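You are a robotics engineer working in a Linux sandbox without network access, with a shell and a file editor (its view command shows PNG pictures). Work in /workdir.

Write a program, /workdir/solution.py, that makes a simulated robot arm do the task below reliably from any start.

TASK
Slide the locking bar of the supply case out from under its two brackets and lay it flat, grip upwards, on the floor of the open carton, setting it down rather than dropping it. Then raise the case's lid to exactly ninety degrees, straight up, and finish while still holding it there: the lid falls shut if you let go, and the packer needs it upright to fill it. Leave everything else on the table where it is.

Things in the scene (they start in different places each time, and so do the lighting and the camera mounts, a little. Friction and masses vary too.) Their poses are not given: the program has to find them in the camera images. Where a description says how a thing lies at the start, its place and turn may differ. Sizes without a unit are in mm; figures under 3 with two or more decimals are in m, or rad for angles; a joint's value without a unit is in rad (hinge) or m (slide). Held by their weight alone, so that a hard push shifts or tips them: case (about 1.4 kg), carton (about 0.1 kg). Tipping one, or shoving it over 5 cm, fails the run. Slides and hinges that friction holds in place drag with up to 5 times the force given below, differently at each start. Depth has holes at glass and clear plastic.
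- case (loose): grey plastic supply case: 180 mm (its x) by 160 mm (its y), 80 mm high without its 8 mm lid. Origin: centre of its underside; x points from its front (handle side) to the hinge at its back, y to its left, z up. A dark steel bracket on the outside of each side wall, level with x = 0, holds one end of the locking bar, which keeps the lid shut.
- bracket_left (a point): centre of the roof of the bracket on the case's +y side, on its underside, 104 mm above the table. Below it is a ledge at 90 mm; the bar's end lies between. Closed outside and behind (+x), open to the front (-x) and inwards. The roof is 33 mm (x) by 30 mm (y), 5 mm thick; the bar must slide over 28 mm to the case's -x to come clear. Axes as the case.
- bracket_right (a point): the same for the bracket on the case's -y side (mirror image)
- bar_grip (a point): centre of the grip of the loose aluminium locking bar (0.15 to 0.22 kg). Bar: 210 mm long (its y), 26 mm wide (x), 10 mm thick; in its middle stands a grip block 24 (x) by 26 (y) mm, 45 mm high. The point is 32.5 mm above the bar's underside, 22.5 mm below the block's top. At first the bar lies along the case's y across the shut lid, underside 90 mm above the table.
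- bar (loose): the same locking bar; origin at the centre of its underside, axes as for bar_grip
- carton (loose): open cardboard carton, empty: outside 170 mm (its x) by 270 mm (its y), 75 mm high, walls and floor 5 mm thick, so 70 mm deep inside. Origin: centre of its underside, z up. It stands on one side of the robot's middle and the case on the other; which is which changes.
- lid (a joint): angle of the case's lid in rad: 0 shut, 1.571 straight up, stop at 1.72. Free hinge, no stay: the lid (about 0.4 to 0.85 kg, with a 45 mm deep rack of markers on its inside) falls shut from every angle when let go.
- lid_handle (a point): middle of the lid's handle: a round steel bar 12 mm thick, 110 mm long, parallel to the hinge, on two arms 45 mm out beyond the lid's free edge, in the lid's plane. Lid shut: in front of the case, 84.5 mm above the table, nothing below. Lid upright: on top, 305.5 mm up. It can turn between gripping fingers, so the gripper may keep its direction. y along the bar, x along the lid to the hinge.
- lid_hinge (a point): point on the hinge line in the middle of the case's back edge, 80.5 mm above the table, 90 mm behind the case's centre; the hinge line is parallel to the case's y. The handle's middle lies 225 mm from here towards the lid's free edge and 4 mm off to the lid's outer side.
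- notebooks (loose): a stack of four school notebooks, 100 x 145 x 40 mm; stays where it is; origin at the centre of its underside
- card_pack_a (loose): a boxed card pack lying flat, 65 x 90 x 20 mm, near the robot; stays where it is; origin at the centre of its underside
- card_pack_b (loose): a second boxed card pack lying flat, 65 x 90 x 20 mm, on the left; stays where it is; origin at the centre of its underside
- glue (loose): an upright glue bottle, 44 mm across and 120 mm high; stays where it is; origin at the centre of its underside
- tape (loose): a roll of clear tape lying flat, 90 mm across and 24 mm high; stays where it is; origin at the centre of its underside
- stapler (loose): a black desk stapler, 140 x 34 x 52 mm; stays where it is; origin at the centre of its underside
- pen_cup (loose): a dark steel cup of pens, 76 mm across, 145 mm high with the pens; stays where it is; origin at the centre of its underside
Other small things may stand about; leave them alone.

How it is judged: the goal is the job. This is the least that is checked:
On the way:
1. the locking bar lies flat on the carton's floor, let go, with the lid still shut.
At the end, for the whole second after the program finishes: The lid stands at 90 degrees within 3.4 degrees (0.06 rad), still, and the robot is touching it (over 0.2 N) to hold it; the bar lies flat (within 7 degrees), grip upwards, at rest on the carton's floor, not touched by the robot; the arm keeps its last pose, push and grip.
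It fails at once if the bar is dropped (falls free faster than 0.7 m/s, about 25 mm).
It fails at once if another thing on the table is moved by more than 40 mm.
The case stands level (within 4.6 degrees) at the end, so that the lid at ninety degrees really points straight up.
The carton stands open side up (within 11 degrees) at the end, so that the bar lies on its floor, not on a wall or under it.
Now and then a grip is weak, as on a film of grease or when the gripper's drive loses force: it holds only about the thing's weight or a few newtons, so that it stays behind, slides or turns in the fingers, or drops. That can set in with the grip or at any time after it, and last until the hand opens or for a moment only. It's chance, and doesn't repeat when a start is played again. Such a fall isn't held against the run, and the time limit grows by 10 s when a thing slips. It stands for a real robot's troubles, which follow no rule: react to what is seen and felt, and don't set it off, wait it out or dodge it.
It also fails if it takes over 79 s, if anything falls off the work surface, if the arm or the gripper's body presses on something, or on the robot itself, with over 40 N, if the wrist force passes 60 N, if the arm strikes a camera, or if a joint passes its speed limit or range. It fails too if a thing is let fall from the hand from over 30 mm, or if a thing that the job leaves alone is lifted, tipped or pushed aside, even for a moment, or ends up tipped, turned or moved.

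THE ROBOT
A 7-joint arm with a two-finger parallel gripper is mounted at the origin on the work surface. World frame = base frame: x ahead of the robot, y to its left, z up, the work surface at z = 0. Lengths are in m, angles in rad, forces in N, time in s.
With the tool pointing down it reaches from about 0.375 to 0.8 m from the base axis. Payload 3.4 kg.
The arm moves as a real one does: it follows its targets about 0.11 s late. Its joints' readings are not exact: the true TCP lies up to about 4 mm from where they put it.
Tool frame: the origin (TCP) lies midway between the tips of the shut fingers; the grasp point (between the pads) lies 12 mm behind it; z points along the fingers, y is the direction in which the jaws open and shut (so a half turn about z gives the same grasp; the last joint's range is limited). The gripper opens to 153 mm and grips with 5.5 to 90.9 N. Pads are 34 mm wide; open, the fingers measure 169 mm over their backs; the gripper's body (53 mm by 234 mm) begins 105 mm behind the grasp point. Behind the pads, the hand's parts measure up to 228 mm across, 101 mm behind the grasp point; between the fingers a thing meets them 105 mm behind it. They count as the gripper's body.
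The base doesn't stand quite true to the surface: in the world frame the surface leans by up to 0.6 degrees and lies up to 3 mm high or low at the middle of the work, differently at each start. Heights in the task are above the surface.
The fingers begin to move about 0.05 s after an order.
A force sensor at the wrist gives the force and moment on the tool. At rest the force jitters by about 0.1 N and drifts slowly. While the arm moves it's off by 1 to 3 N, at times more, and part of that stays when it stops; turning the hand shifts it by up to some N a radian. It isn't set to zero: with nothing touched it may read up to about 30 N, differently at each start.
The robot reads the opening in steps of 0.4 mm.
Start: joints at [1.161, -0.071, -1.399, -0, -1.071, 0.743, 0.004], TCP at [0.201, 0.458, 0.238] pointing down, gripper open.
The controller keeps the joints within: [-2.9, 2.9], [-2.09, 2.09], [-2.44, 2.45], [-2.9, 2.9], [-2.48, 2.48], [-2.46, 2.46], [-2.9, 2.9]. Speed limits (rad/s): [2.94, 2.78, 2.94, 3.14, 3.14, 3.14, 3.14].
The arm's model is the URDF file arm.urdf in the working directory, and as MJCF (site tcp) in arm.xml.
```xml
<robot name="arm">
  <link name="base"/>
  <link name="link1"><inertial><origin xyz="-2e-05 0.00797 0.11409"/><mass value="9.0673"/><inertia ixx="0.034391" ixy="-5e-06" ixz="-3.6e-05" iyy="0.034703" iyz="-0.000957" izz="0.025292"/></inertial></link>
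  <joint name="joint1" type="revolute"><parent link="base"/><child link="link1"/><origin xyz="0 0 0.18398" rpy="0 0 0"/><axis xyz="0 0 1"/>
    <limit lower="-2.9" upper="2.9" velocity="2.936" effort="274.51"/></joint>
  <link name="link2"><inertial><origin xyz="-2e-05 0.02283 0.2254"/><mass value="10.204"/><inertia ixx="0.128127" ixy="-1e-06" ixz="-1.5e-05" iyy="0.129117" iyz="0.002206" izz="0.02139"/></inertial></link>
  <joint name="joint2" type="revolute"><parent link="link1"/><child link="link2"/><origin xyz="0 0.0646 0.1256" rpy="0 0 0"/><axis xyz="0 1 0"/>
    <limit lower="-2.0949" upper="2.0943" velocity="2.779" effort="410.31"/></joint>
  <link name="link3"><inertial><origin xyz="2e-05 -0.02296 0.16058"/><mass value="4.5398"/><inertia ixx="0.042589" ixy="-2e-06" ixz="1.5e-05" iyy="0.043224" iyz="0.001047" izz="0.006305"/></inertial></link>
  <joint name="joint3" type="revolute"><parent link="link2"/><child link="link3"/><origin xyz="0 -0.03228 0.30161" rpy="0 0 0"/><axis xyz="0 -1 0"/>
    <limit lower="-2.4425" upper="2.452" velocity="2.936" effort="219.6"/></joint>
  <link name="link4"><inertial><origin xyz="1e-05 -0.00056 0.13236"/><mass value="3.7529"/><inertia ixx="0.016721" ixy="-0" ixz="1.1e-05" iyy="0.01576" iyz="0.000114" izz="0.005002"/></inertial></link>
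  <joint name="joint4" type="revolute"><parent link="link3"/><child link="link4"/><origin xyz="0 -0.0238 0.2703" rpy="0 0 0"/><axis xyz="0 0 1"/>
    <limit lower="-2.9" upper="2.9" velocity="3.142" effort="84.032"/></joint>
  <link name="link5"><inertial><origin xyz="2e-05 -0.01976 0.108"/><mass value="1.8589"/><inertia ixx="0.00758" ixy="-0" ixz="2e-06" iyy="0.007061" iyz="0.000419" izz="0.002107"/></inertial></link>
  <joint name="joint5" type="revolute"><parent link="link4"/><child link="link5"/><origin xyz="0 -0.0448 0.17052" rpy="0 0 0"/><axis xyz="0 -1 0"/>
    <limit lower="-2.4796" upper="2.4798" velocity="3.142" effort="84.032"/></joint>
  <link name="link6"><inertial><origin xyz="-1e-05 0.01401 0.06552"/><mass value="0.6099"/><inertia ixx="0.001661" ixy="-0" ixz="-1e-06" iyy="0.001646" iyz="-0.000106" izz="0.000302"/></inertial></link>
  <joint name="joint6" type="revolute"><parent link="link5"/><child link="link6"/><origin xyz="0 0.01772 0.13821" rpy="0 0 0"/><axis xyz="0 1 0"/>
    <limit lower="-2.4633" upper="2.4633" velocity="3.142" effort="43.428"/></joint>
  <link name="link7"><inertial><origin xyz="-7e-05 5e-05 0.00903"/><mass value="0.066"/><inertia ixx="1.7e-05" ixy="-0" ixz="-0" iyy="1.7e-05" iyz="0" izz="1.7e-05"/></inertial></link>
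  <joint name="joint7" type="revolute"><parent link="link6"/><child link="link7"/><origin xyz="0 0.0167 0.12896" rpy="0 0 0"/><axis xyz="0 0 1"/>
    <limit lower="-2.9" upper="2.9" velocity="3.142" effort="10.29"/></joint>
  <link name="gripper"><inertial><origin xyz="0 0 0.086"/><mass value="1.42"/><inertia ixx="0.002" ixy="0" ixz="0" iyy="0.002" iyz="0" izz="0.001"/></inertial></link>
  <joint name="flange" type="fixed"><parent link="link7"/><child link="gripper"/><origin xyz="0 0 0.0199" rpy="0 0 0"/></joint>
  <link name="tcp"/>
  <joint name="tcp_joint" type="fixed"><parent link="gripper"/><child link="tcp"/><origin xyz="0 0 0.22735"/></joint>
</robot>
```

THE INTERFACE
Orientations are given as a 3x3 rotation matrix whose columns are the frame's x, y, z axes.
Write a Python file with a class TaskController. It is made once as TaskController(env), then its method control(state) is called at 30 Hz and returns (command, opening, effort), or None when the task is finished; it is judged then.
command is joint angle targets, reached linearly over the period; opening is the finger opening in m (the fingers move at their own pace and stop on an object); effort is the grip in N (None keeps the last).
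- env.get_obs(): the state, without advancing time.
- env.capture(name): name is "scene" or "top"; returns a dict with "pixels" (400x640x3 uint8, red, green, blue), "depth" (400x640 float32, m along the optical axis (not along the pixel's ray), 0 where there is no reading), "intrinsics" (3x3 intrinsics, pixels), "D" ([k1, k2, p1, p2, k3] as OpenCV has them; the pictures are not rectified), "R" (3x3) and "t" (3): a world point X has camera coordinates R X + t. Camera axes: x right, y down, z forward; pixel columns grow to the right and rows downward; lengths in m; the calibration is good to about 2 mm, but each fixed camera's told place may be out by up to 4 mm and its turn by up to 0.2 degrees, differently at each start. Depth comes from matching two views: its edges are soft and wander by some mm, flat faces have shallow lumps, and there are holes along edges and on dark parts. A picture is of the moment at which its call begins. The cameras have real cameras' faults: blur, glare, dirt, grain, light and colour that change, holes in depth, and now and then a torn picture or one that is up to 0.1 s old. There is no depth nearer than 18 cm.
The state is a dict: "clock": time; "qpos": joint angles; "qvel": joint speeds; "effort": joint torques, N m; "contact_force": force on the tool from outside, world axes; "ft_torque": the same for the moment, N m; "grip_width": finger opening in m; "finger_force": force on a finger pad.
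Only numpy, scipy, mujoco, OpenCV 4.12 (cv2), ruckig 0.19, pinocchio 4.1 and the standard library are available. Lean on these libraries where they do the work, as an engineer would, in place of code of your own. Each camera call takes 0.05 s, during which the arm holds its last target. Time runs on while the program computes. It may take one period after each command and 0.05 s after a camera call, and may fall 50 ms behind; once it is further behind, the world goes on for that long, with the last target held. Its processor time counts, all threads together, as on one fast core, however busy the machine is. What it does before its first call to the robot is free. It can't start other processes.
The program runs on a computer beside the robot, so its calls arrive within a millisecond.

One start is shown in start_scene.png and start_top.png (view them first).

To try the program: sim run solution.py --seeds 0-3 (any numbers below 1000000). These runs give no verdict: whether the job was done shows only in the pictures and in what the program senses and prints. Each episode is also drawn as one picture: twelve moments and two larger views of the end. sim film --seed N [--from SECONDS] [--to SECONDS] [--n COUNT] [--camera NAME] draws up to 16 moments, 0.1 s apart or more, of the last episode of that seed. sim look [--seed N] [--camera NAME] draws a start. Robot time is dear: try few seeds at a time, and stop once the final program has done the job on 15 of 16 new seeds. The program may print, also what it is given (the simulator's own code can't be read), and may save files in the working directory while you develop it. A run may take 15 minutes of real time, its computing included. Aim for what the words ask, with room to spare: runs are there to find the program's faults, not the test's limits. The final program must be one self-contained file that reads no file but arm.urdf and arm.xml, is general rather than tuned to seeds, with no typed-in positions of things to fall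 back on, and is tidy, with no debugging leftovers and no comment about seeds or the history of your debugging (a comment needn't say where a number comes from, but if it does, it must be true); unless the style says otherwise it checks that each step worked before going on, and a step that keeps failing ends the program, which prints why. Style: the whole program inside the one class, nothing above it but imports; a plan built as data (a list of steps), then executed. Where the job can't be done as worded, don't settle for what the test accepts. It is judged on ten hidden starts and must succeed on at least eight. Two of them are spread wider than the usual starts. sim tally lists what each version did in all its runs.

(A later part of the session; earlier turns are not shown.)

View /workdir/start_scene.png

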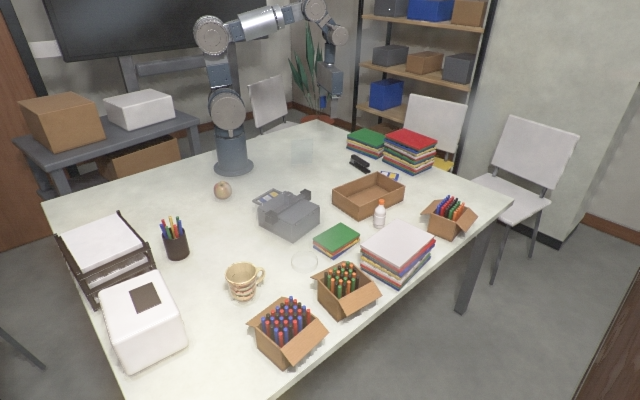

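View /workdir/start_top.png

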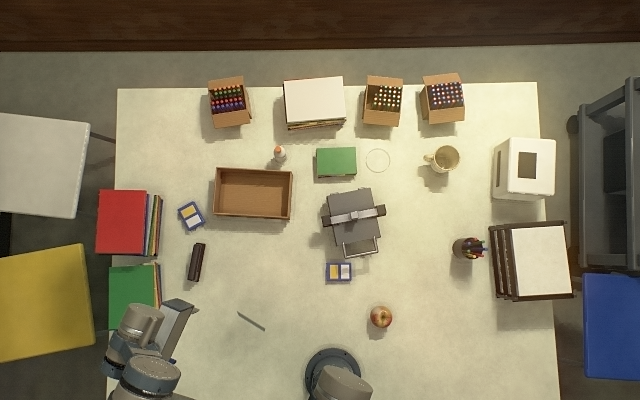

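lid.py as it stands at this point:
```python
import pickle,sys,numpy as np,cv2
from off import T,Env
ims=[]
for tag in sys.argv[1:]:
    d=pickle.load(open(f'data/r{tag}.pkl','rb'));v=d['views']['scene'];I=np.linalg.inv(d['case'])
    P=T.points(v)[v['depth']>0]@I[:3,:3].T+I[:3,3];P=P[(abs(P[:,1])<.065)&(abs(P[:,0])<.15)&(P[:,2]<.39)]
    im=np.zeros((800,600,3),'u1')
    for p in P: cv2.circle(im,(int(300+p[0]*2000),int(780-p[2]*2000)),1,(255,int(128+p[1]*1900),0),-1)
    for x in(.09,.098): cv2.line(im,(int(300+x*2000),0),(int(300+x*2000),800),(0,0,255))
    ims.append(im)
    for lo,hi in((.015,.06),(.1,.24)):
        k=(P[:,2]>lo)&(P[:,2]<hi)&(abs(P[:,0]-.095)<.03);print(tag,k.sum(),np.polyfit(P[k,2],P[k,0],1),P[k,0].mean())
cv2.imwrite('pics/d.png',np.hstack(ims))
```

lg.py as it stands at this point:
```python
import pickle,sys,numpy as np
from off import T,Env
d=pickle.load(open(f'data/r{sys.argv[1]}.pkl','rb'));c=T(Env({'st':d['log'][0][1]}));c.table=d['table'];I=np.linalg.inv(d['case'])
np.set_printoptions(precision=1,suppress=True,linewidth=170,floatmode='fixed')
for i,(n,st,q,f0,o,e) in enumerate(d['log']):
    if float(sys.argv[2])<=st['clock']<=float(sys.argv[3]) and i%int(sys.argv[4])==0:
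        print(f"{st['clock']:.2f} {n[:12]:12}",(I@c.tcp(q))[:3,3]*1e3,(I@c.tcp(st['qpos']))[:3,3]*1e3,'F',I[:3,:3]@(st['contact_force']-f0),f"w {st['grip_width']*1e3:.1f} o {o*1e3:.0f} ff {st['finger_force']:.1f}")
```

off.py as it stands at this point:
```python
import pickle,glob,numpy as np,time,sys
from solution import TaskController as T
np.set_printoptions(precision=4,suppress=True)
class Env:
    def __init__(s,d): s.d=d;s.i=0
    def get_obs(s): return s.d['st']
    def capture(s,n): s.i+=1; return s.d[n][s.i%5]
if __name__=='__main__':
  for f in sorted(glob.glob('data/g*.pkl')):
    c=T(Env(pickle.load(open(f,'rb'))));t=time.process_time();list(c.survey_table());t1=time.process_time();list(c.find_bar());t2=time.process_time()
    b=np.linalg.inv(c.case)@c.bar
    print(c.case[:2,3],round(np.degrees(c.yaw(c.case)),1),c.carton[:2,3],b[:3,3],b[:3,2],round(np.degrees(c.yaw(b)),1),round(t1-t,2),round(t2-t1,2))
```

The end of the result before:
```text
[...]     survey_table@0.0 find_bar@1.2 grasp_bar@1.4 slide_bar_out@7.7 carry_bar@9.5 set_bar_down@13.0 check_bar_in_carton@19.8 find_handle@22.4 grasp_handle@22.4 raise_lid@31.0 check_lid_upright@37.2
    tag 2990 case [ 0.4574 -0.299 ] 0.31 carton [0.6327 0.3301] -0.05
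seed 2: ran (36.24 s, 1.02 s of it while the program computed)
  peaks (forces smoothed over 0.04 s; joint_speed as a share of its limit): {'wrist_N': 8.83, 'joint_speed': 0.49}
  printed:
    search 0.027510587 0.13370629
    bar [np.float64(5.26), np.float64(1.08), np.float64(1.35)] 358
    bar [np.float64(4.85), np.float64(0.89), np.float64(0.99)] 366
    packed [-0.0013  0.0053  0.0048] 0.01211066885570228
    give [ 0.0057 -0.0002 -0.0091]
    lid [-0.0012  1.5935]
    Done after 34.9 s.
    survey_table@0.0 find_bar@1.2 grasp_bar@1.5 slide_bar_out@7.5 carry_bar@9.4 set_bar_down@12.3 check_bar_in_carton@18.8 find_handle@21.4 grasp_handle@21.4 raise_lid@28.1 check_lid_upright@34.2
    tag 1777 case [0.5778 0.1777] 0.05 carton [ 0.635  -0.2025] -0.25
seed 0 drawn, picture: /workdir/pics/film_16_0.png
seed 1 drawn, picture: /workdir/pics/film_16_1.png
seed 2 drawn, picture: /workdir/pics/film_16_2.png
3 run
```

```bash
cd /workdir; python3 lid.py 2651 2990 1777; python3 lg.py 1777 26 35 5;python3 lg.py 2990 27.5 38 5
```

View /workdir/pics/d.png

View /workdir/pics/film_16_1.png

```text
2651 234 [0.0023 0.0882] 0.08826785947944454
2651 841 [-0.0048  0.0967] 0.09582747662367626
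2990 248 [-0.047   0.0897] 0.08789019875470892
2990 912 [-0.0059  0.0979] 0.09684028103593881
1777 145 [-0.0876  0.0929] 0.089594485739512
1777 649 [0.0046 0.097 ] 0.097786514707574
26.02 grasp_handle [-135.0    0.0   62.5] [-135.0   -0.0   62.4] F [ 0.2 -0.0 -0.1] w 37.6 o 32 ff 0.0
26.19 grasp_handle [-135.0    0.0   62.5] [-135.0   -0.0   62.4] F [ 0.3 -0.1  0.0] w 29.4 o 26 ff 0.0
26.36 grasp_handle [-135.0    0.0   62.5] [-135.1   -0.0   62.4] F [ 0.3  0.0 -0.1] w 24.7 o 22 ff 0.0
26.52 grasp_handle [-135.0    0.0   62.5] [-135.0    0.0   62.5] F [ 0.2 -0.1 -0.0] w 21.2 o 19 ff 0.0
26.69 grasp_handle [-135.0    0.0   62.5] [-135.0   -0.0   62.5] F [ 0.2 -0.1  0.1] w 18.0 o 16 ff 0.0
26.86 grasp_handle [-135.0    0.0   62.5] [-135.0    0.0   62.5] F [-0.1 -0.2 -0.0] w 14.5 o 12 ff 0.0
27.02 grasp_handle [-134.5    0.0   62.5] [-134.2    0.1   62.6] F [ 2.5 -0.8 -2.4] w 11.8 o 12 ff 1.4
27.19 grasp_handle [-134.0    0.0   62.5] [-133.9    0.2   62.9] F [ 0.3 -0.3 -1.0] w 11.8 o 11 ff 0.3
27.36 grasp_handle [-134.1    0.0   62.5] [-133.9    0.2   62.9] F [-0.7 -0.2  2.0] w 11.4 o 9 ff 5.2
27.52 grasp_handle [-134.3    0.0   62.5] [-133.9    0.2   62.9] F [-0.9 -0.7  2.1] w 11.4 o 9 ff 5.2
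27.69 grasp_handle [-134.4    0.0   62.5] [-133.9    0.2   62.8] F [-0.1 -0.3  3.9] w 11.4 o 8 ff 5.0
27.86 grasp_handle [-134.4    0.0   62.5] [-133.9    0.2   62.9] F [0.2 0.1 5.0] w 11.0 o 0 ff 11.2
28.02 grasp_handle [-134.4    0.0   62.5] [-133.9    0.2   62.8] F [0.2 0.1 5.4] w 11.0 o 0 ff 11.2
28.19 raise_lid    [-134.4    0.0   63.1] [-133.9    0.2   62.8] F [ 0.4 -0.0  5.2] w 11.0 o 0 ff 11.2
28.36 raise_lid    [-134.3    0.0   65.9] [-133.9    0.2   63.0] F [ 1.1  0.3 -3.0] w 11.0 o 0 ff 11.6
28.52 raise_lid    [-133.6    0.0   71.4] [-134.4   -0.1   65.7] F [ 3.0  0.4 -3.7] w 11.0 o 0 ff 11.8
28.69 raise_lid    [-132.7    0.0   79.4] [-134.2   -0.2   72.3] F [ 1.1  0.4 -3.8] w 11.0 o 0 ff 12.0
28.86 raise_lid    [-131.5    0.0   89.8] [-133.4   -0.1   80.9] F [-0.9  0.8 -3.8] w 11.0 o 0 ff 12.1
29.02 raise_lid    [-130.0   -0.0  101.2] [-132.0   -0.1   91.9] F [-1.7 -1.1 -4.0] w 11.0 o 0 ff 12.2
29.19 raise_lid    [-127.9   -0.1  112.6] [-129.9   -0.1  103.6] F [-1.9 -1.8 -2.5] w 11.0 o 0 ff 12.2
29.36 raise_lid    [-125.2   -0.2  123.8] [-127.3   -0.0  114.9] F [ 0.1 -1.3 -3.1] w 11.0 o 0 ff 12.3
29.52 raise_lid    [-121.6   -0.3  134.8] [-123.8    0.0  126.7] F [ 1.1 -0.6 -3.6] w 11.0 o 0 ff 12.2
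29.69 raise_lid    [-117.5   -0.3  145.6] [-120.1    0.0  137.3] F [ 1.0  0.8 -4.1] w 11.0 o 0 ff 12.2
29.86 raise_lid    [-112.7   -0.3  156.0] [-115.9    0.0  147.7] F [ 1.7 -0.7 -5.7] w 11.0 o 0 ff 12.2
30.02 raise_lid    [-107.3   -0.3  166.2] [-111.4   -0.2  158.1] F [ 2.0 -0.9 -5.6] w 11.0 o 0 ff 12.2
30.19 raise_lid    [-101.5   -0.3  176.1] [-106.7   -0.4  168.0] F [ 1.0  0.8 -5.6] w 11.0 o 0 ff 12.3
30.36 raise_lid    [-95.2  -0.3 185.8] [-100.9   -0.4  177.9] F [ 0.2  0.0 -3.6] w 11.0 o 0 ff 12.2
30.52 raise_lid    [-88.7  -0.3 195.3] [-94.5  -0.4 187.5] F [-0.3  0.4 -4.9] w 11.0 o 0 ff 12.3
30.69 raise_lid    [-81.6  -0.3 204.3] [-87.4  -0.4 197.0] F [-0.3 -0.2 -4.6] w 11.0 o 0 ff 12.3
30.86 raise_lid    [-74.0  -0.3 212.9] [-80.0  -0.3 205.9] F [ 1.0 -1.3 -5.2] w 11.0 o 0 ff 12.3
31.02 raise_lid    [-65.9  -0.3 221.0] [-72.3  -0.3 214.4] F [ 1.2 -0.6 -6.0] w 11.0 o 0 ff 12.3
31.19 raise_lid    [-57.3  -0.3 228.6] [-64.2  -0.3 222.4] F [ 1.7 -0.4 -6.7] w 11.0 o 0 ff 12.4
31.36 raise_lid    [-48.4  -0.3 235.8] [-55.9  -0.4 229.9] F [ 1.0  0.2 -5.8] w 11.0 o 0 ff 12.3
31.52 raise_lid    [-39.3  -0.3 242.7] [-46.8  -0.4 237.1] F [ 0.5  1.4 -5.6] w 11.0 o 0 ff 12.3
31.69 raise_lid    [-29.8  -0.3 249.1] [-37.5  -0.4 243.9] F [ 0.0  0.1 -4.6] w 11.0 o 0 ff 12.3
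31.86 raise_lid    [-20.0  -0.3 254.9] [-28.0  -0.4 250.1] F [ 0.7  1.4 -5.3] w 11.0 o 0 ff 12.4
32.02 raise_lid    [ -9.9  -0.3 260.1] [-18.2  -0.4 255.8] F [-0.6  1.3 -5.7] w 11.0 o 0 ff 12.4
32.19 raise_lid    [  0.5  -0.3 264.9] [ -8.0  -0.4 261.0] F [ 0.2  1.4 -6.4] w 11.0 o 0 ff 12.3
32.36 raise_lid    [ 11.0  -0.2 269.1] [  2.4  -0.3 265.6] F [-0.2  1.4 -4.9] w 11.0 o 0 ff 12.3
32.52 raise_lid    [ 21.8  -0.2 272.8] [ 12.9  -0.3 269.8] F [-0.8  0.3 -5.2] w 11.0 o 0 ff 12.3
32.69 raise_lid    [ 32.7  -0.2 275.9] [ 23.7  -0.3 273.4] F [-0.8 -0.2 -6.3] w 11.0 o 0 ff 12.5
32.86 raise_lid    [ 43.7  -0.2 278.4] [ 34.7  -0.3 276.4] F [-1.3  0.6 -6.3] w 11.0 o 0 ff 12.4
33.02 raise_lid    [ 54.9  -0.2 280.1] [ 45.8  -0.2 278.8] F [-1.2 -0.0 -4.7] w 11.0 o 0 ff 12.3
33.19 raise_lid    [ 66.0  -0.2 281.4] [ 57.0  -0.2 280.6] F [-0.6 -0.6 -3.5] w 11.0 o 0 ff 12.2
33.36 raise_lid    [ 77.2  -0.2 282.2] [ 68.2  -0.2 281.8] F [-0.7  0.2 -3.2] w 11.0 o 0 ff 12.2
33.52 raise_lid    [ 86.6  -0.2 282.5] [ 79.3  -0.2 282.5] F [-2.2 -0.4 -1.4] w 11.0 o 0 ff 12.1
33.69 raise_lid    [ 93.6  -0.2 282.6] [ 88.4  -0.2 282.7] F [-1.8  0.0 -1.1] w 11.0 o 0 ff 12.1
33.86 raise_lid    [ 98.1  -0.2 282.4] [ 94.7  -0.2 282.6] F [-2.1  0.3 -0.3] w 11.0 o 0 ff 12.1
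34.02 raise_lid    [100.1  -0.2 282.2] [ 98.6  -0.2 282.4] F [-1.1  0.2 -1.2] w 11.0 o 0 ff 12.1
34.19 check_lid_up [100.2  -0.2 282.2] [100.1  -0.2 282.3] F [-0.8  0.6 -0.4] w 11.0 o 0 ff 12.1
34.36 check_lid_up [100.2  -0.2 282.2] [100.1  -0.2 282.3] F [-0.8  0.5 -1.3] w 11.0 o 0 ff 12.1
34.77 check_lid_up [100.2  -0.2 282.2] [100.1  -0.2 282.3] F [-1.0  0.5 -0.6] w 11.0 o 0 ff 12.1
34.94 check_lid_up [100.2  -0.2 282.2] [100.2  -0.2 282.2] F [-1.2  1.0 -0.5] w 11.0 o 0 ff 12.1
27.50 grasp_handle [-135.0   -0.0   62.5] [-135.0    0.1   62.3] F [-0.3  0.1  0.1] w 45.9 o 40 ff 0.0
27.67 grasp_handle [-135.0   -0.0   62.5] [-135.0    0.1   62.4] F [-0.1 -0.0  0.2] w 37.6 o 32 ff 0.0
27.83 grasp_handle [-135.0   -0.0   62.5] [-135.0    0.1   62.4] F [ 0.1  0.1 -0.0] w 29.4 o 26 ff 0.0
28.00 grasp_handle [-135.0   -0.0   62.5] [-135.0    0.0   62.4] F [-0.2 -0.0  0.2] w 24.7 o 22 ff 0.0
28.17 grasp_handle [-135.0   -0.0   62.5] [-135.0   -0.0   62.5] F [-0.0  0.1  0.0] w 21.2 o 19 ff 0.0
28.33 grasp_handle [-135.0   -0.0   62.5] [-135.0    0.0   62.5] F [ 0.1 -0.2 -0.1] w 18.0 o 16 ff 0.0
28.50 grasp_handle [-135.0   -0.0   62.5] [-135.0   -0.0   62.5] F [0.0 0.1 0.1] w 14.5 o 12 ff 0.0
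28.67 grasp_handle [-134.5   -0.0   62.5] [-134.4   -0.1   62.5] F [ 2.3  0.2 -1.1] w 11.4 o 11 ff 1.2
28.83 grasp_handle [-134.0   -0.0   62.5] [-134.3   -0.2   62.6] F [-1.2  0.7 -3.1] w 11.0 o 11 ff 3.3
29.00 grasp_handle [-134.4   -0.0   62.5] [-134.3   -0.2   62.6] F [-1.1  0.4 -2.8] w 11.0 o 11 ff 3.4
29.17 grasp_handle [-134.8   -0.0   62.5] [-134.3   -0.2   62.6] F [-1.1  0.5 -2.9] w 11.0 o 11 ff 3.5
29.33 grasp_handle [-135.0   -0.0   62.5] [-134.3   -0.2   62.6] F [-0.8  0.4 -3.1] w 11.0 o 11 ff 3.6
29.50 grasp_handle [-134.3   -0.0   62.5] [-134.3   -0.2   62.5] F [ 2.7 -0.2 -3.3] w 11.0 o 10 ff 5.5
29.67 grasp_handle [-133.4   -0.0   62.5] [-134.3   -0.2   62.5] F [-0.3 -0.6 -3.0] w 11.0 o 10 ff 5.5
29.83 grasp_handle [-134.1   -0.0   62.5] [-134.3   -0.2   62.6] F [-2.2 -0.7 -2.0] w 11.0 o 9 ff 5.5
30.00 grasp_handle [-134.9   -0.0   62.5] [-134.3   -0.2   62.5] F [-0.3 -0.0 -2.1] w 11.0 o 8 ff 5.5
30.17 grasp_handle [-134.5   -0.0   62.5] [-134.3   -0.1   62.6] F [ 1.8 -0.8 -3.1] w 11.0 o 7 ff 5.5
30.33 grasp_handle [-133.9   -0.0   62.5] [-134.3   -0.2   62.6] F [ 1.4 -0.8 -2.7] w 11.0 o 7 ff 5.5
30.50 grasp_handle [-133.8   -0.0   62.5] [-134.3   -0.1   62.5] F [-2.3 -0.8 -1.5] w 11.0 o 7 ff 5.5
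30.67 grasp_handle [-135.0   -0.0   62.5] [-134.2   -0.0   62.5] F [-2.2 -0.6 -0.7] w 11.0 o 7 ff 5.5
30.83 grasp_handle [-135.1   -0.0   62.5] [-134.3   -0.1   62.6] F [ 2.6 -0.2 -2.5] w 11.0 o 0 ff 12.0
31.00 grasp_handle [-135.1   -0.0   62.5] [-134.4   -0.1   62.5] F [ 3.1 -0.5 -2.4] w 11.0 o 0 ff 12.0
31.17 raise_lid    [-134.6   -0.0   63.1] [-134.6   -0.1   62.5] F [ 2.8 -0.6 -2.5] w 11.0 o 0 ff 12.0
31.33 raise_lid    [-134.2   -0.0   65.9] [-134.7    0.1   62.8] F [ 1.7 -1.0 -3.8] w 11.0 o 0 ff 12.0
31.50 raise_lid    [-133.7   -0.0   71.4] [-134.7    0.3   66.2] F [ 0.6 -0.5 -3.2] w 11.0 o 0 ff 12.0
31.67 raise_lid    [-133.2   -0.0   79.4] [-134.5    0.4   72.6] F [-1.2 -0.8 -4.4] w 11.0 o 0 ff 12.0
31.83 raise_lid    [-132.3   -0.0   89.9] [-133.8    0.4   81.1] F [-0.7  0.8 -3.4] w 11.0 o 0 ff 12.0
32.00 raise_lid    [-130.6   -0.0  101.3] [-132.4   -0.0   92.1] F [-1.2  0.4 -3.9] w 11.0 o 0 ff 12.0
32.17 raise_lid    [-128.4    0.0  112.6] [-130.4   -0.1  103.7] F [-1.1  0.1 -3.4] w 11.0 o 0 ff 12.0
32.33 raise_lid    [-125.7    0.0  123.8] [-128.0   -0.1  114.8] F [-0.6  0.6 -3.5] w 11.0 o 0 ff 12.0
32.50 raise_lid    [-122.3    0.0  134.8] [-125.0   -0.0  126.0] F [-0.3  0.8 -4.1] w 11.0 o 0 ff 12.0
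32.67 raise_lid    [-118.2    0.0  145.6] [-121.3   -0.0  137.0] F [ 0.6  0.6 -4.4] w 11.0 o 0 ff 12.0
32.83 raise_lid    [-113.7    0.1  156.2] [-117.1   -0.2  148.2] F [ 0.4  0.4 -3.6] w 11.0 o 0 ff 12.0
33.00 raise_lid    [-108.7    0.1  166.6] [-112.6   -0.1  158.5] F [-1.7  1.1 -2.7] w 11.0 o 0 ff 12.2
33.17 raise_lid    [-103.1    0.1  176.7] [-107.6   -0.0  168.6] F [ 0.8  1.3 -4.4] w 11.0 o 0 ff 12.2
33.33 raise_lid    [-96.9   0.1 186.4] [-101.8    0.0  178.5] F [ 1.6 -0.0 -4.4] w 11.0 o 0 ff 12.2
33.50 raise_lid    [-90.3   0.1 195.8] [-95.6   0.1 188.2] F [ 0.1  0.5 -4.7] w 11.0 o 0 ff 12.2
33.67 raise_lid    [-83.1   0.1 204.7] [-89.0   0.2 197.4] F [ 2.6  0.4 -5.4] w 11.0 o 0 ff 12.3
33.83 raise_lid    [-75.5   0.1 213.3] [-81.9   0.3 206.3] F [-0.3 -1.4 -4.4] w 11.0 o 0 ff 12.2
34.00 raise_lid    [-67.6   0.1 221.7] [-74.3   0.4 214.9] F [-0.3 -1.4 -4.3] w 11.0 o 0 ff 12.2
34.17 raise_lid    [-59.2   0.1 229.5] [-66.2   0.4 223.0] F [-0.7  0.1 -5.4] w 11.0 o 0 ff 12.2
34.33 raise_lid    [-50.6   0.1 237.0] [-57.8   0.3 230.8] F [-0.5  0.2 -4.5] w 11.0 o 0 ff 12.2
34.50 raise_lid    [-41.4   0.1 243.8] [-48.9   0.3 238.2] F [ 1.2  1.1 -5.3] w 11.0 o 0 ff 12.3
34.67 raise_lid    [-32.1   0.1 250.4] [-39.8   0.2 245.0] F [-1.4  1.1 -4.6] w 11.0 o 0 ff 12.2
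34.83 raise_lid    [-22.4   0.1 256.3] [-30.2   0.2 251.4] F [-1.2  1.2 -5.4] w 11.0 o 0 ff 12.2
35.00 raise_lid    [-12.3   0.1 261.7] [-20.5   0.2 257.3] F [-1.2  0.5 -4.9] w 11.0 o 0 ff 12.3
35.17 raise_lid    [ -2.0   0.2 266.6] [-10.5   0.3 262.7] F [-1.5  0.9 -4.0] w 11.0 o 0 ff 12.2
35.33 raise_lid    [  8.5   0.3 270.9] [ -0.1   0.3 267.4] F [-0.1  1.8 -6.5] w 11.0 o 0 ff 12.3
35.50 raise_lid    [ 19.1   0.5 274.9] [ 10.4   0.4 271.7] F [-0.5  0.2 -2.7] w 11.0 o 0 ff 12.2
35.67 raise_lid    [ 30.0   0.6 278.1] [ 21.2   0.4 275.5] F [-0.2  1.4 -2.8] w 11.0 o 0 ff 12.2
35.83 raise_lid    [ 41.0   0.6 280.7] [ 32.1   0.5 278.7] F [-1.3  2.0 -5.2] w 11.0 o 0 ff 12.2
36.00 raise_lid    [ 52.1   0.7 282.7] [ 43.1   0.6 281.2] F [-2.5  0.9 -3.0] w 11.0 o 0 ff 12.2
36.17 raise_lid    [ 63.2   0.8 284.1] [ 54.2   0.6 283.2] F [-2.1  1.5 -3.4] w 11.0 o 0 ff 12.1
36.33 raise_lid    [ 74.3   0.8 285.2] [ 65.4   0.6 284.6] F [-2.2  0.7 -0.7] w 11.0 o 0 ff 12.0
36.50 raise_lid    [ 83.8   0.8 285.6] [ 76.4   0.7 285.5] F [-1.2  1.2 -1.1] w 11.0 o 0 ff 12.0
36.67 raise_lid    [ 90.8   0.9 285.9] [ 85.5   0.8 285.7] F [-1.3  0.9  1.3] w 11.0 o 0 ff 12.0
36.83 raise_lid    [ 95.2   0.9 285.8] [ 91.8   0.8 285.9] F [-2.4  0.2 -2.0] w 11.0 o 0 ff 12.1
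37.00 raise_lid    [ 97.2   0.9 285.8] [ 95.7   0.8 285.8] F [-1.5  0.4  0.5] w 11.0 o 0 ff 12.0
37.17 check_lid_up [ 97.4   0.9 285.7] [ 97.2   0.8 285.7] F [-1.1  0.7  0.0] w 11.0 o 0 ff 12.1
37.33 check_lid_up [ 97.4   0.9 285.7] [ 97.3   0.8 285.8] F [-1.3  0.4 -1.0] w 11.0 o 0 ff 12.1
37.75 check_lid_up [ 97.4   0.9 285.7] [ 97.4   0.8 285.7] F [-1.4 -0.2 -0.8] w 11.0 o 0 ff 12.1
37.92 check_lid_up [ 97.4   0.9 285.7] [ 97.4   0.9 285.8] F [-1.5 -0.2 -0.6] w 11.0 o 0 ff 12.1
```

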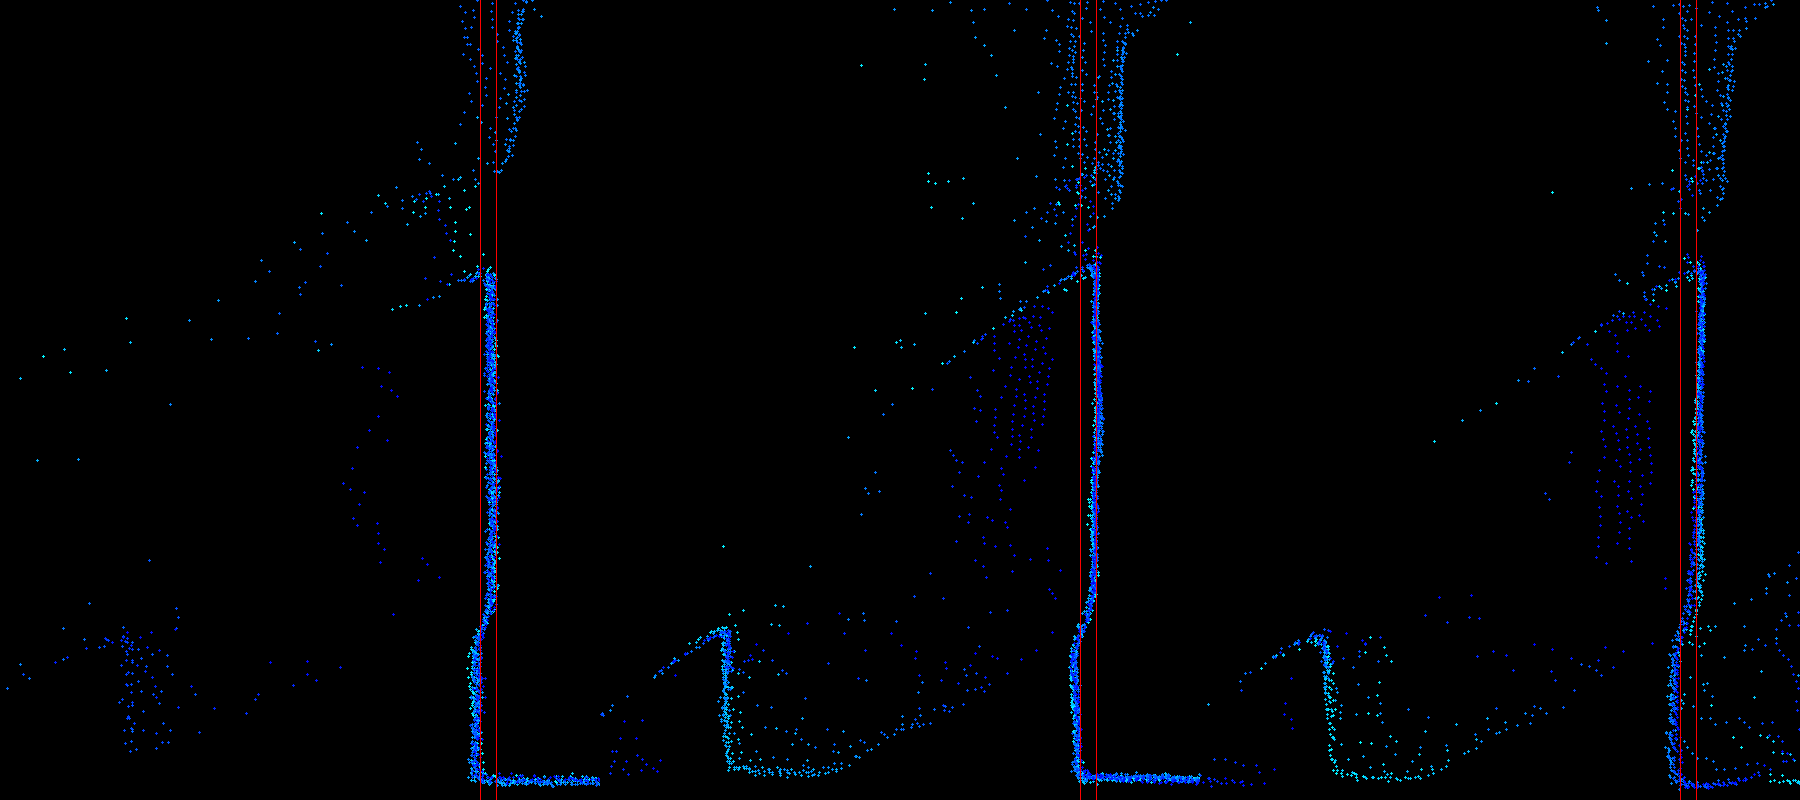

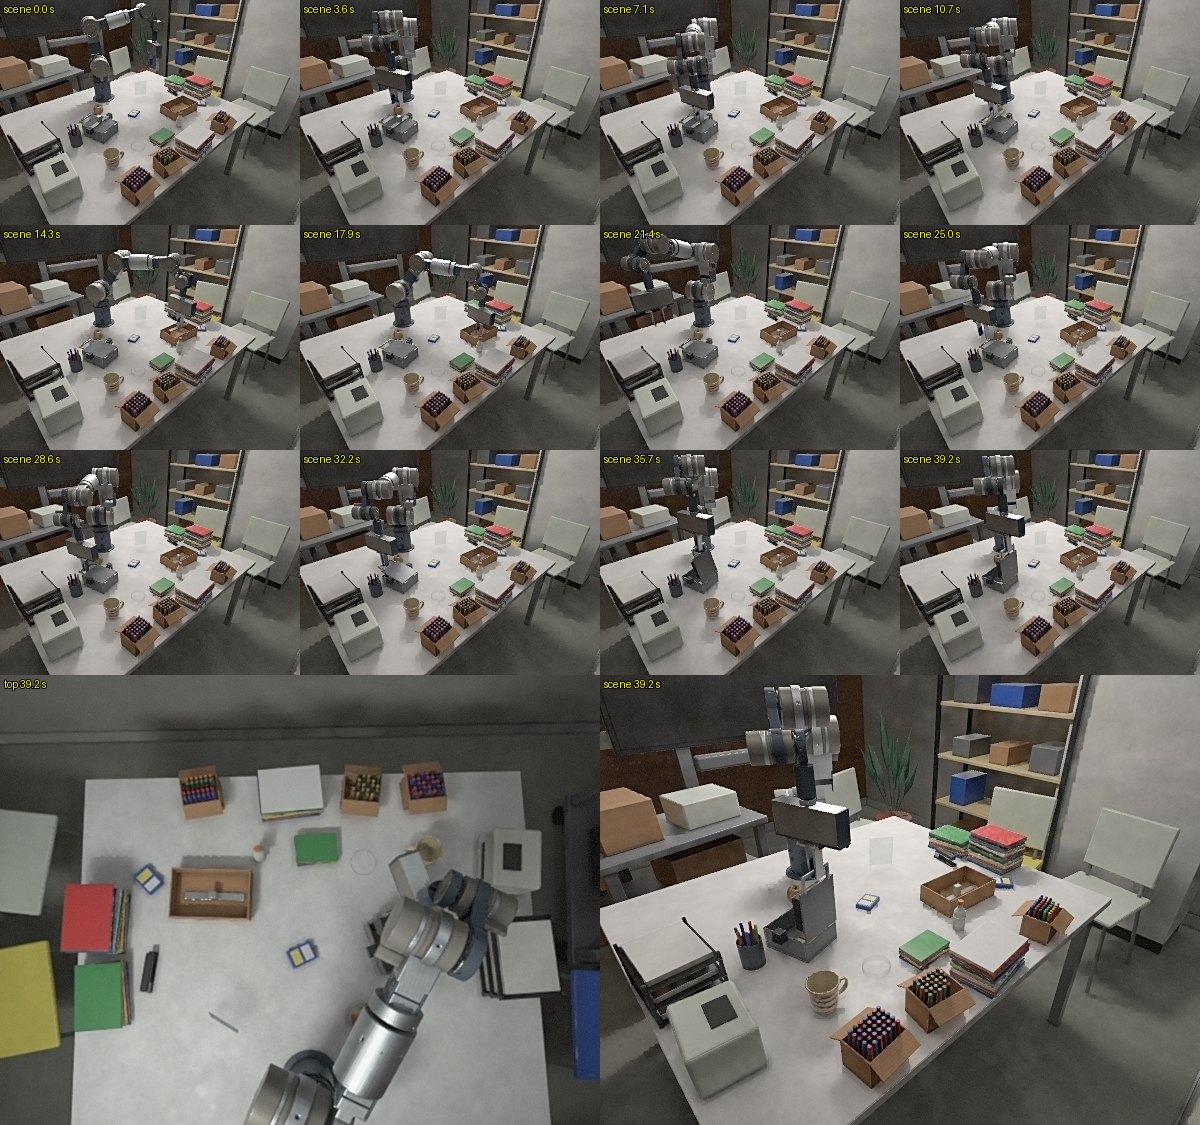

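```bash
cd /workdir; for t in 2651 2990 1777; do python3 lg.py $t 10 10.1 3;  python3 lg.py $t 32 32.1 3; done; python3 lg.py 2990 5.5 10 3; cat > rack.py <<'E'
import pickle,sys,numpy as np,cv2
from off import T,Env
ims=[]
for tag in sys.argv[1:]:
    d=pickle.load(open(f'data/r{tag}.pkl','rb'));v=d['views']['scene'];I=np.linalg.inv(d['case']);c=T(Env({'st':d['log'][0][1]}))
    w=c.window(v,d['case'][None,:3,3]+[0,0,.15],60)
    s=c.render(v['origin'],v['rays'],c.case_parts(d['case'],np.pi/2),c.table_depth(v['origin'],v['rays']))
    P=T.points(v)@I[:3,:3].T+I[:3,3]
    f=lambda a:cv2.applyColorMap(np.clip(a[w],0,255).astype('u1'),cv2.COLORMAP_TURBO)
    ims.append(np.vstack([d['caps'][-1][3]['pixels'][w][...,::-1],f(128+(s-v['depth'])*4000),f(128+P[...,1]*1000)]))
    k=(P[...,2]>.1)&(P[...,2]<.27)&(P[...,0]>.03)&(P[...,0]<.08)&(abs(P[...,1])<.09)&(v['depth']>0);print(np.percentile(P[k],[5,25,50,75,95],axis=0).round(3))
cv2.imwrite('pics/d.png',cv2.resize(np.hstack(ims),None,fx=3.5,fy=3.5,interpolation=0))
E
python3 rack.py 2651 2990 1777
```

View /workdir/pics/d.png

```text
10.07 carry_bar    [-44.8  -0.6 145.6] [-45.2  -1.2 137.0] F [-0.2  0.5 -2.5] w 23.9 o 0 ff 40.0
32.01 raise_lid    [-103.4   -0.0  178.8] [-107.7    0.0  170.7] F [-0.4  0.6 -2.6] w 11.8 o 0 ff 12.0
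10.07 carry_bar    [-44.7   0.4 126.7] [-44.7   0.2 121.2] F [ 0.9 -0.2 -1.8] w 23.9 o 0 ff 40.0
32.00 raise_lid    [-130.6   -0.0  101.3] [-132.4   -0.0   92.1] F [-1.2  0.4 -3.9] w 11.0 o 0 ff 12.0
32.10 raise_lid    [-129.3    0.0  108.1] [-131.3   -0.1   99.1] F [-1.1  1.0 -4.2] w 11.0 o 0 ff 12.0
10.00 carry_bar    [-45.0  -0.7 130.7] [-44.7  -0.4 125.5] F [-0.4  0.3 -0.9] w 23.9 o 0 ff 40.0
10.10 carry_bar    [-45.0  -0.7 134.1] [-44.7  -0.4 129.6] F [ 0.4 -0.3 -2.3] w 23.9 o 0 ff 40.0
32.02 raise_lid    [ -9.9  -0.3 260.1] [-18.2  -0.4 255.8] F [-0.6  1.3 -5.7] w 11.0 o 0 ff 12.4
5.57 grasp_bar    [  1.4   0.4 114.0] [  1.4   0.4 121.3] F [1.7 0.3 0.8] w 52.1 o 52 ff 0.0
5.67 grasp_bar    [  1.4   0.4 110.9] [  1.3   0.6 115.6] F [-0.1 -0.2 -0.3] w 52.1 o 52 ff 0.0
5.77 grasp_bar    [  1.4   0.4 110.0] [  1.1   0.8 111.4] F [-0.1  0.6 -0.5] w 52.1 o 52 ff 0.0
5.87 grasp_bar    [  1.4   0.4 110.0] [  1.1   0.9 109.7] F [ 0.2  0.2 -0.2] w 52.1 o 52 ff 0.0
5.97 grasp_bar    [  1.4   0.4 110.0] [  1.3   0.5 109.8] F [-0.4  0.4  0.1] w 52.1 o 52 ff 0.0
6.07 grasp_bar    [  1.4   0.4 110.0] [  1.3   0.5 109.7] F [-0.2  0.3  0.0] w 52.1 o 52 ff 0.0
6.17 grasp_bar    [  1.4   0.4 110.0] [  1.4   0.5 109.8] F [-0.1 -0.2 -0.1] w 52.1 o 50 ff 0.0
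6.27 grasp_bar    [  1.4   0.4 110.0] [  1.4   0.5 109.8] F [-0.2  0.1 -0.0] w 50.6 o 45 ff 0.0
6.37 grasp_bar    [  1.4   0.4 110.0] [  1.4   0.4 109.9] F [-0.3 -0.1 -0.2] w 45.9 o 40 ff 0.0
6.47 grasp_bar    [  1.4   0.4 110.0] [  1.4   0.4 109.9] F [-0.1  0.2 -0.2] w 41.2 o 37 ff 0.0
6.57 grasp_bar    [  1.4   0.4 110.0] [  1.4   0.4 109.9] F [ 0.0  0.1 -0.1] w 37.6 o 35 ff 0.0
6.67 grasp_bar    [  1.4   0.4 110.0] [  1.4   0.4 109.9] F [-0.2  0.0  0.2] w 35.7 o 33 ff 0.0
6.77 grasp_bar    [  1.4   0.4 110.0] [  1.4   0.4 109.9] F [-0.1 -0.0  0.1] w 33.7 o 31 ff 0.0
6.87 grasp_bar    [  1.4   0.4 110.0] [  1.4   0.4 109.9] F [-0.1  0.0 -0.2] w 31.8 o 29 ff 0.0
6.97 grasp_bar    [  1.4   0.4 110.0] [  1.4   0.5 109.9] F [-0.0 -0.0  0.1] w 29.8 o 27 ff 0.0
7.07 grasp_bar    [  1.4   0.4 110.0] [  1.4   0.4 109.9] F [-0.0  0.1 -0.2] w 27.4 o 25 ff 0.0
7.17 grasp_bar    [  1.4   0.4 110.0] [  1.4   0.4 109.9] F [-0.2  0.0 -0.3] w 25.5 o 23 ff 0.1
7.27 grasp_bar    [  1.4   0.4 110.0] [  1.4   0.4 110.0] F [-0.1 -0.0 -0.5] w 23.9 o 21 ff 5.5
7.37 grasp_bar    [  1.4   0.4 110.0] [  1.4   0.4 110.0] F [-0.2  0.1 -0.6] w 23.9 o 19 ff 5.5
7.47 grasp_bar    [  1.4   0.4 110.0] [  1.4   0.4 110.0] F [-0.2 -0.1 -0.3] w 23.9 o 0 ff 40.0
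7.57 grasp_bar    [  1.4   0.4 110.0] [  1.4   0.4 110.0] F [-0.4  0.2 -0.6] w 23.9 o 0 ff 40.0
7.67 grasp_bar    [  1.4   0.4 110.0] [  1.4   0.4 110.0] F [-0.3  0.0 -0.6] w 23.9 o 0 ff 40.0
7.77 slide_bar_ou [  1.4   0.4 110.1] [  1.4   0.4 110.0] F [-0.3  0.1 -0.6] w 23.9 o 0 ff 40.0
7.87 slide_bar_ou [  1.4   0.4 110.7] [  1.4   0.4 110.0] F [-0.2  0.1 -1.4] w 23.9 o 0 ff 40.0
7.97 slide_bar_ou [  1.4   0.4 111.3] [  1.5   0.3 110.2] F [ 0.2 -0.0 -1.7] w 23.9 o 0 ff 40.0
8.07 slide_bar_ou [  1.4   0.4 111.5] [  1.9  -0.1 110.9] F [-0.1  0.6 -1.7] w 23.9 o 0 ff 40.0
8.17 slide_bar_ou [  1.3   0.4 111.5] [  2.0  -0.2 111.6] F [ 0.2 -0.1 -1.5] w 23.9 o 0 ff 40.0
8.27 slide_bar_ou [  0.1   0.4 111.5] [  1.8  -0.1 111.7] F [ 0.2 -0.0 -1.3] w 23.9 o 0 ff 11.5
8.37 slide_bar_ou [ -3.1   0.4 111.5] [  1.2  -0.1 112.1] F [ 0.2 -0.0 -0.6] w 23.9 o 0 ff 11.1
8.47 slide_bar_ou [ -8.0   0.4 111.5] [ -1.3   0.1 112.2] F [ 1.0 -0.0  0.2] w 23.9 o 0 ff 11.1
8.57 slide_bar_ou [-13.2   0.4 111.5] [ -5.7   0.1 112.0] F [0.8 0.1 0.5] w 23.9 o 0 ff 11.1
8.67 slide_bar_ou [-18.5   0.4 111.5] [-11.4   0.4 111.8] F [0.2 0.5 0.6] w 23.9 o 0 ff 11.1
8.77 slide_bar_ou [-23.7   0.4 111.5] [-16.8   0.5 111.7] F [ 1.1 -0.3  0.8] w 23.9 o 0 ff 11.1
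8.87 slide_bar_ou [-29.0   0.4 111.5] [-22.0   0.4 111.7] F [ 0.1 -0.4  1.2] w 23.9 o 0 ff 40.0
8.97 slide_bar_ou [-34.2   0.4 111.5] [-27.1   0.4 111.7] F [ 0.4 -0.5  1.1] w 23.9 o 0 ff 40.0
9.07 slide_bar_ou [-39.3   0.4 111.5] [-32.4   0.7 111.5] F [ 0.3 -0.0 -1.9] w 23.9 o 0 ff 40.0
9.17 slide_bar_ou [-43.0   0.4 111.5] [-37.8   0.9 111.1] F [-0.1 -0.2 -1.8] w 23.9 o 0 ff 40.0
9.27 slide_bar_ou [-44.6   0.4 111.5] [-42.2   0.8 111.2] F [ 0.0  0.3 -2.0] w 23.9 o 0 ff 40.0
9.37 slide_bar_ou [-44.7   0.4 111.5] [-44.5   0.6 111.4] F [-0.2 -0.3 -1.6] w 23.9 o 0 ff 40.0
9.47 slide_bar_ou [-44.7   0.4 111.5] [-44.8   0.4 111.5] F [ 0.4  0.1 -1.8] w 23.9 o 0 ff 40.0
9.57 carry_bar    [-44.7   0.4 111.6] [-44.8   0.4 111.5] F [ 0.3 -0.2 -1.6] w 23.9 o 0 ff 40.0
9.67 carry_bar    [-44.7   0.4 112.5] [-44.8   0.4 111.5] F [ 0.3  0.0 -1.8] w 23.9 o 0 ff 40.0
9.77 carry_bar    [-44.7   0.4 114.9] [-44.8   0.5 111.7] F [ 0.3  0.0 -1.6] w 23.9 o 0 ff 40.0
9.87 carry_bar    [-44.7   0.4 118.7] [-45.0   0.6 113.1] F [ 0.4 -0.3 -2.0] w 23.9 o 0 ff 40.0
9.97 carry_bar    [-44.7   0.4 122.7] [-45.0   0.6 116.6] F [-0.3  0.1 -2.8] w 23.9 o 0 ff 40.0
[[ 0.034 -0.067  0.11 ]
 [ 0.044 -0.061  0.165]
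 [ 0.064 -0.049  0.206]
 [ 0.075  0.051  0.248]
 [ 0.078  0.086  0.267]]
[[ 0.038 -0.067  0.119]
 [ 0.053 -0.065  0.153]
 [ 0.062 -0.063  0.189]
 [ 0.071 -0.053  0.223]
 [ 0.078  0.04   0.246]]
[[ 0.047 -0.067  0.123]
 [ 0.058 -0.064  0.157]
 [ 0.065 -0.063  0.194]
 [ 0.072 -0.057  0.226]
 [ 0.078  0.022  0.248]]
```

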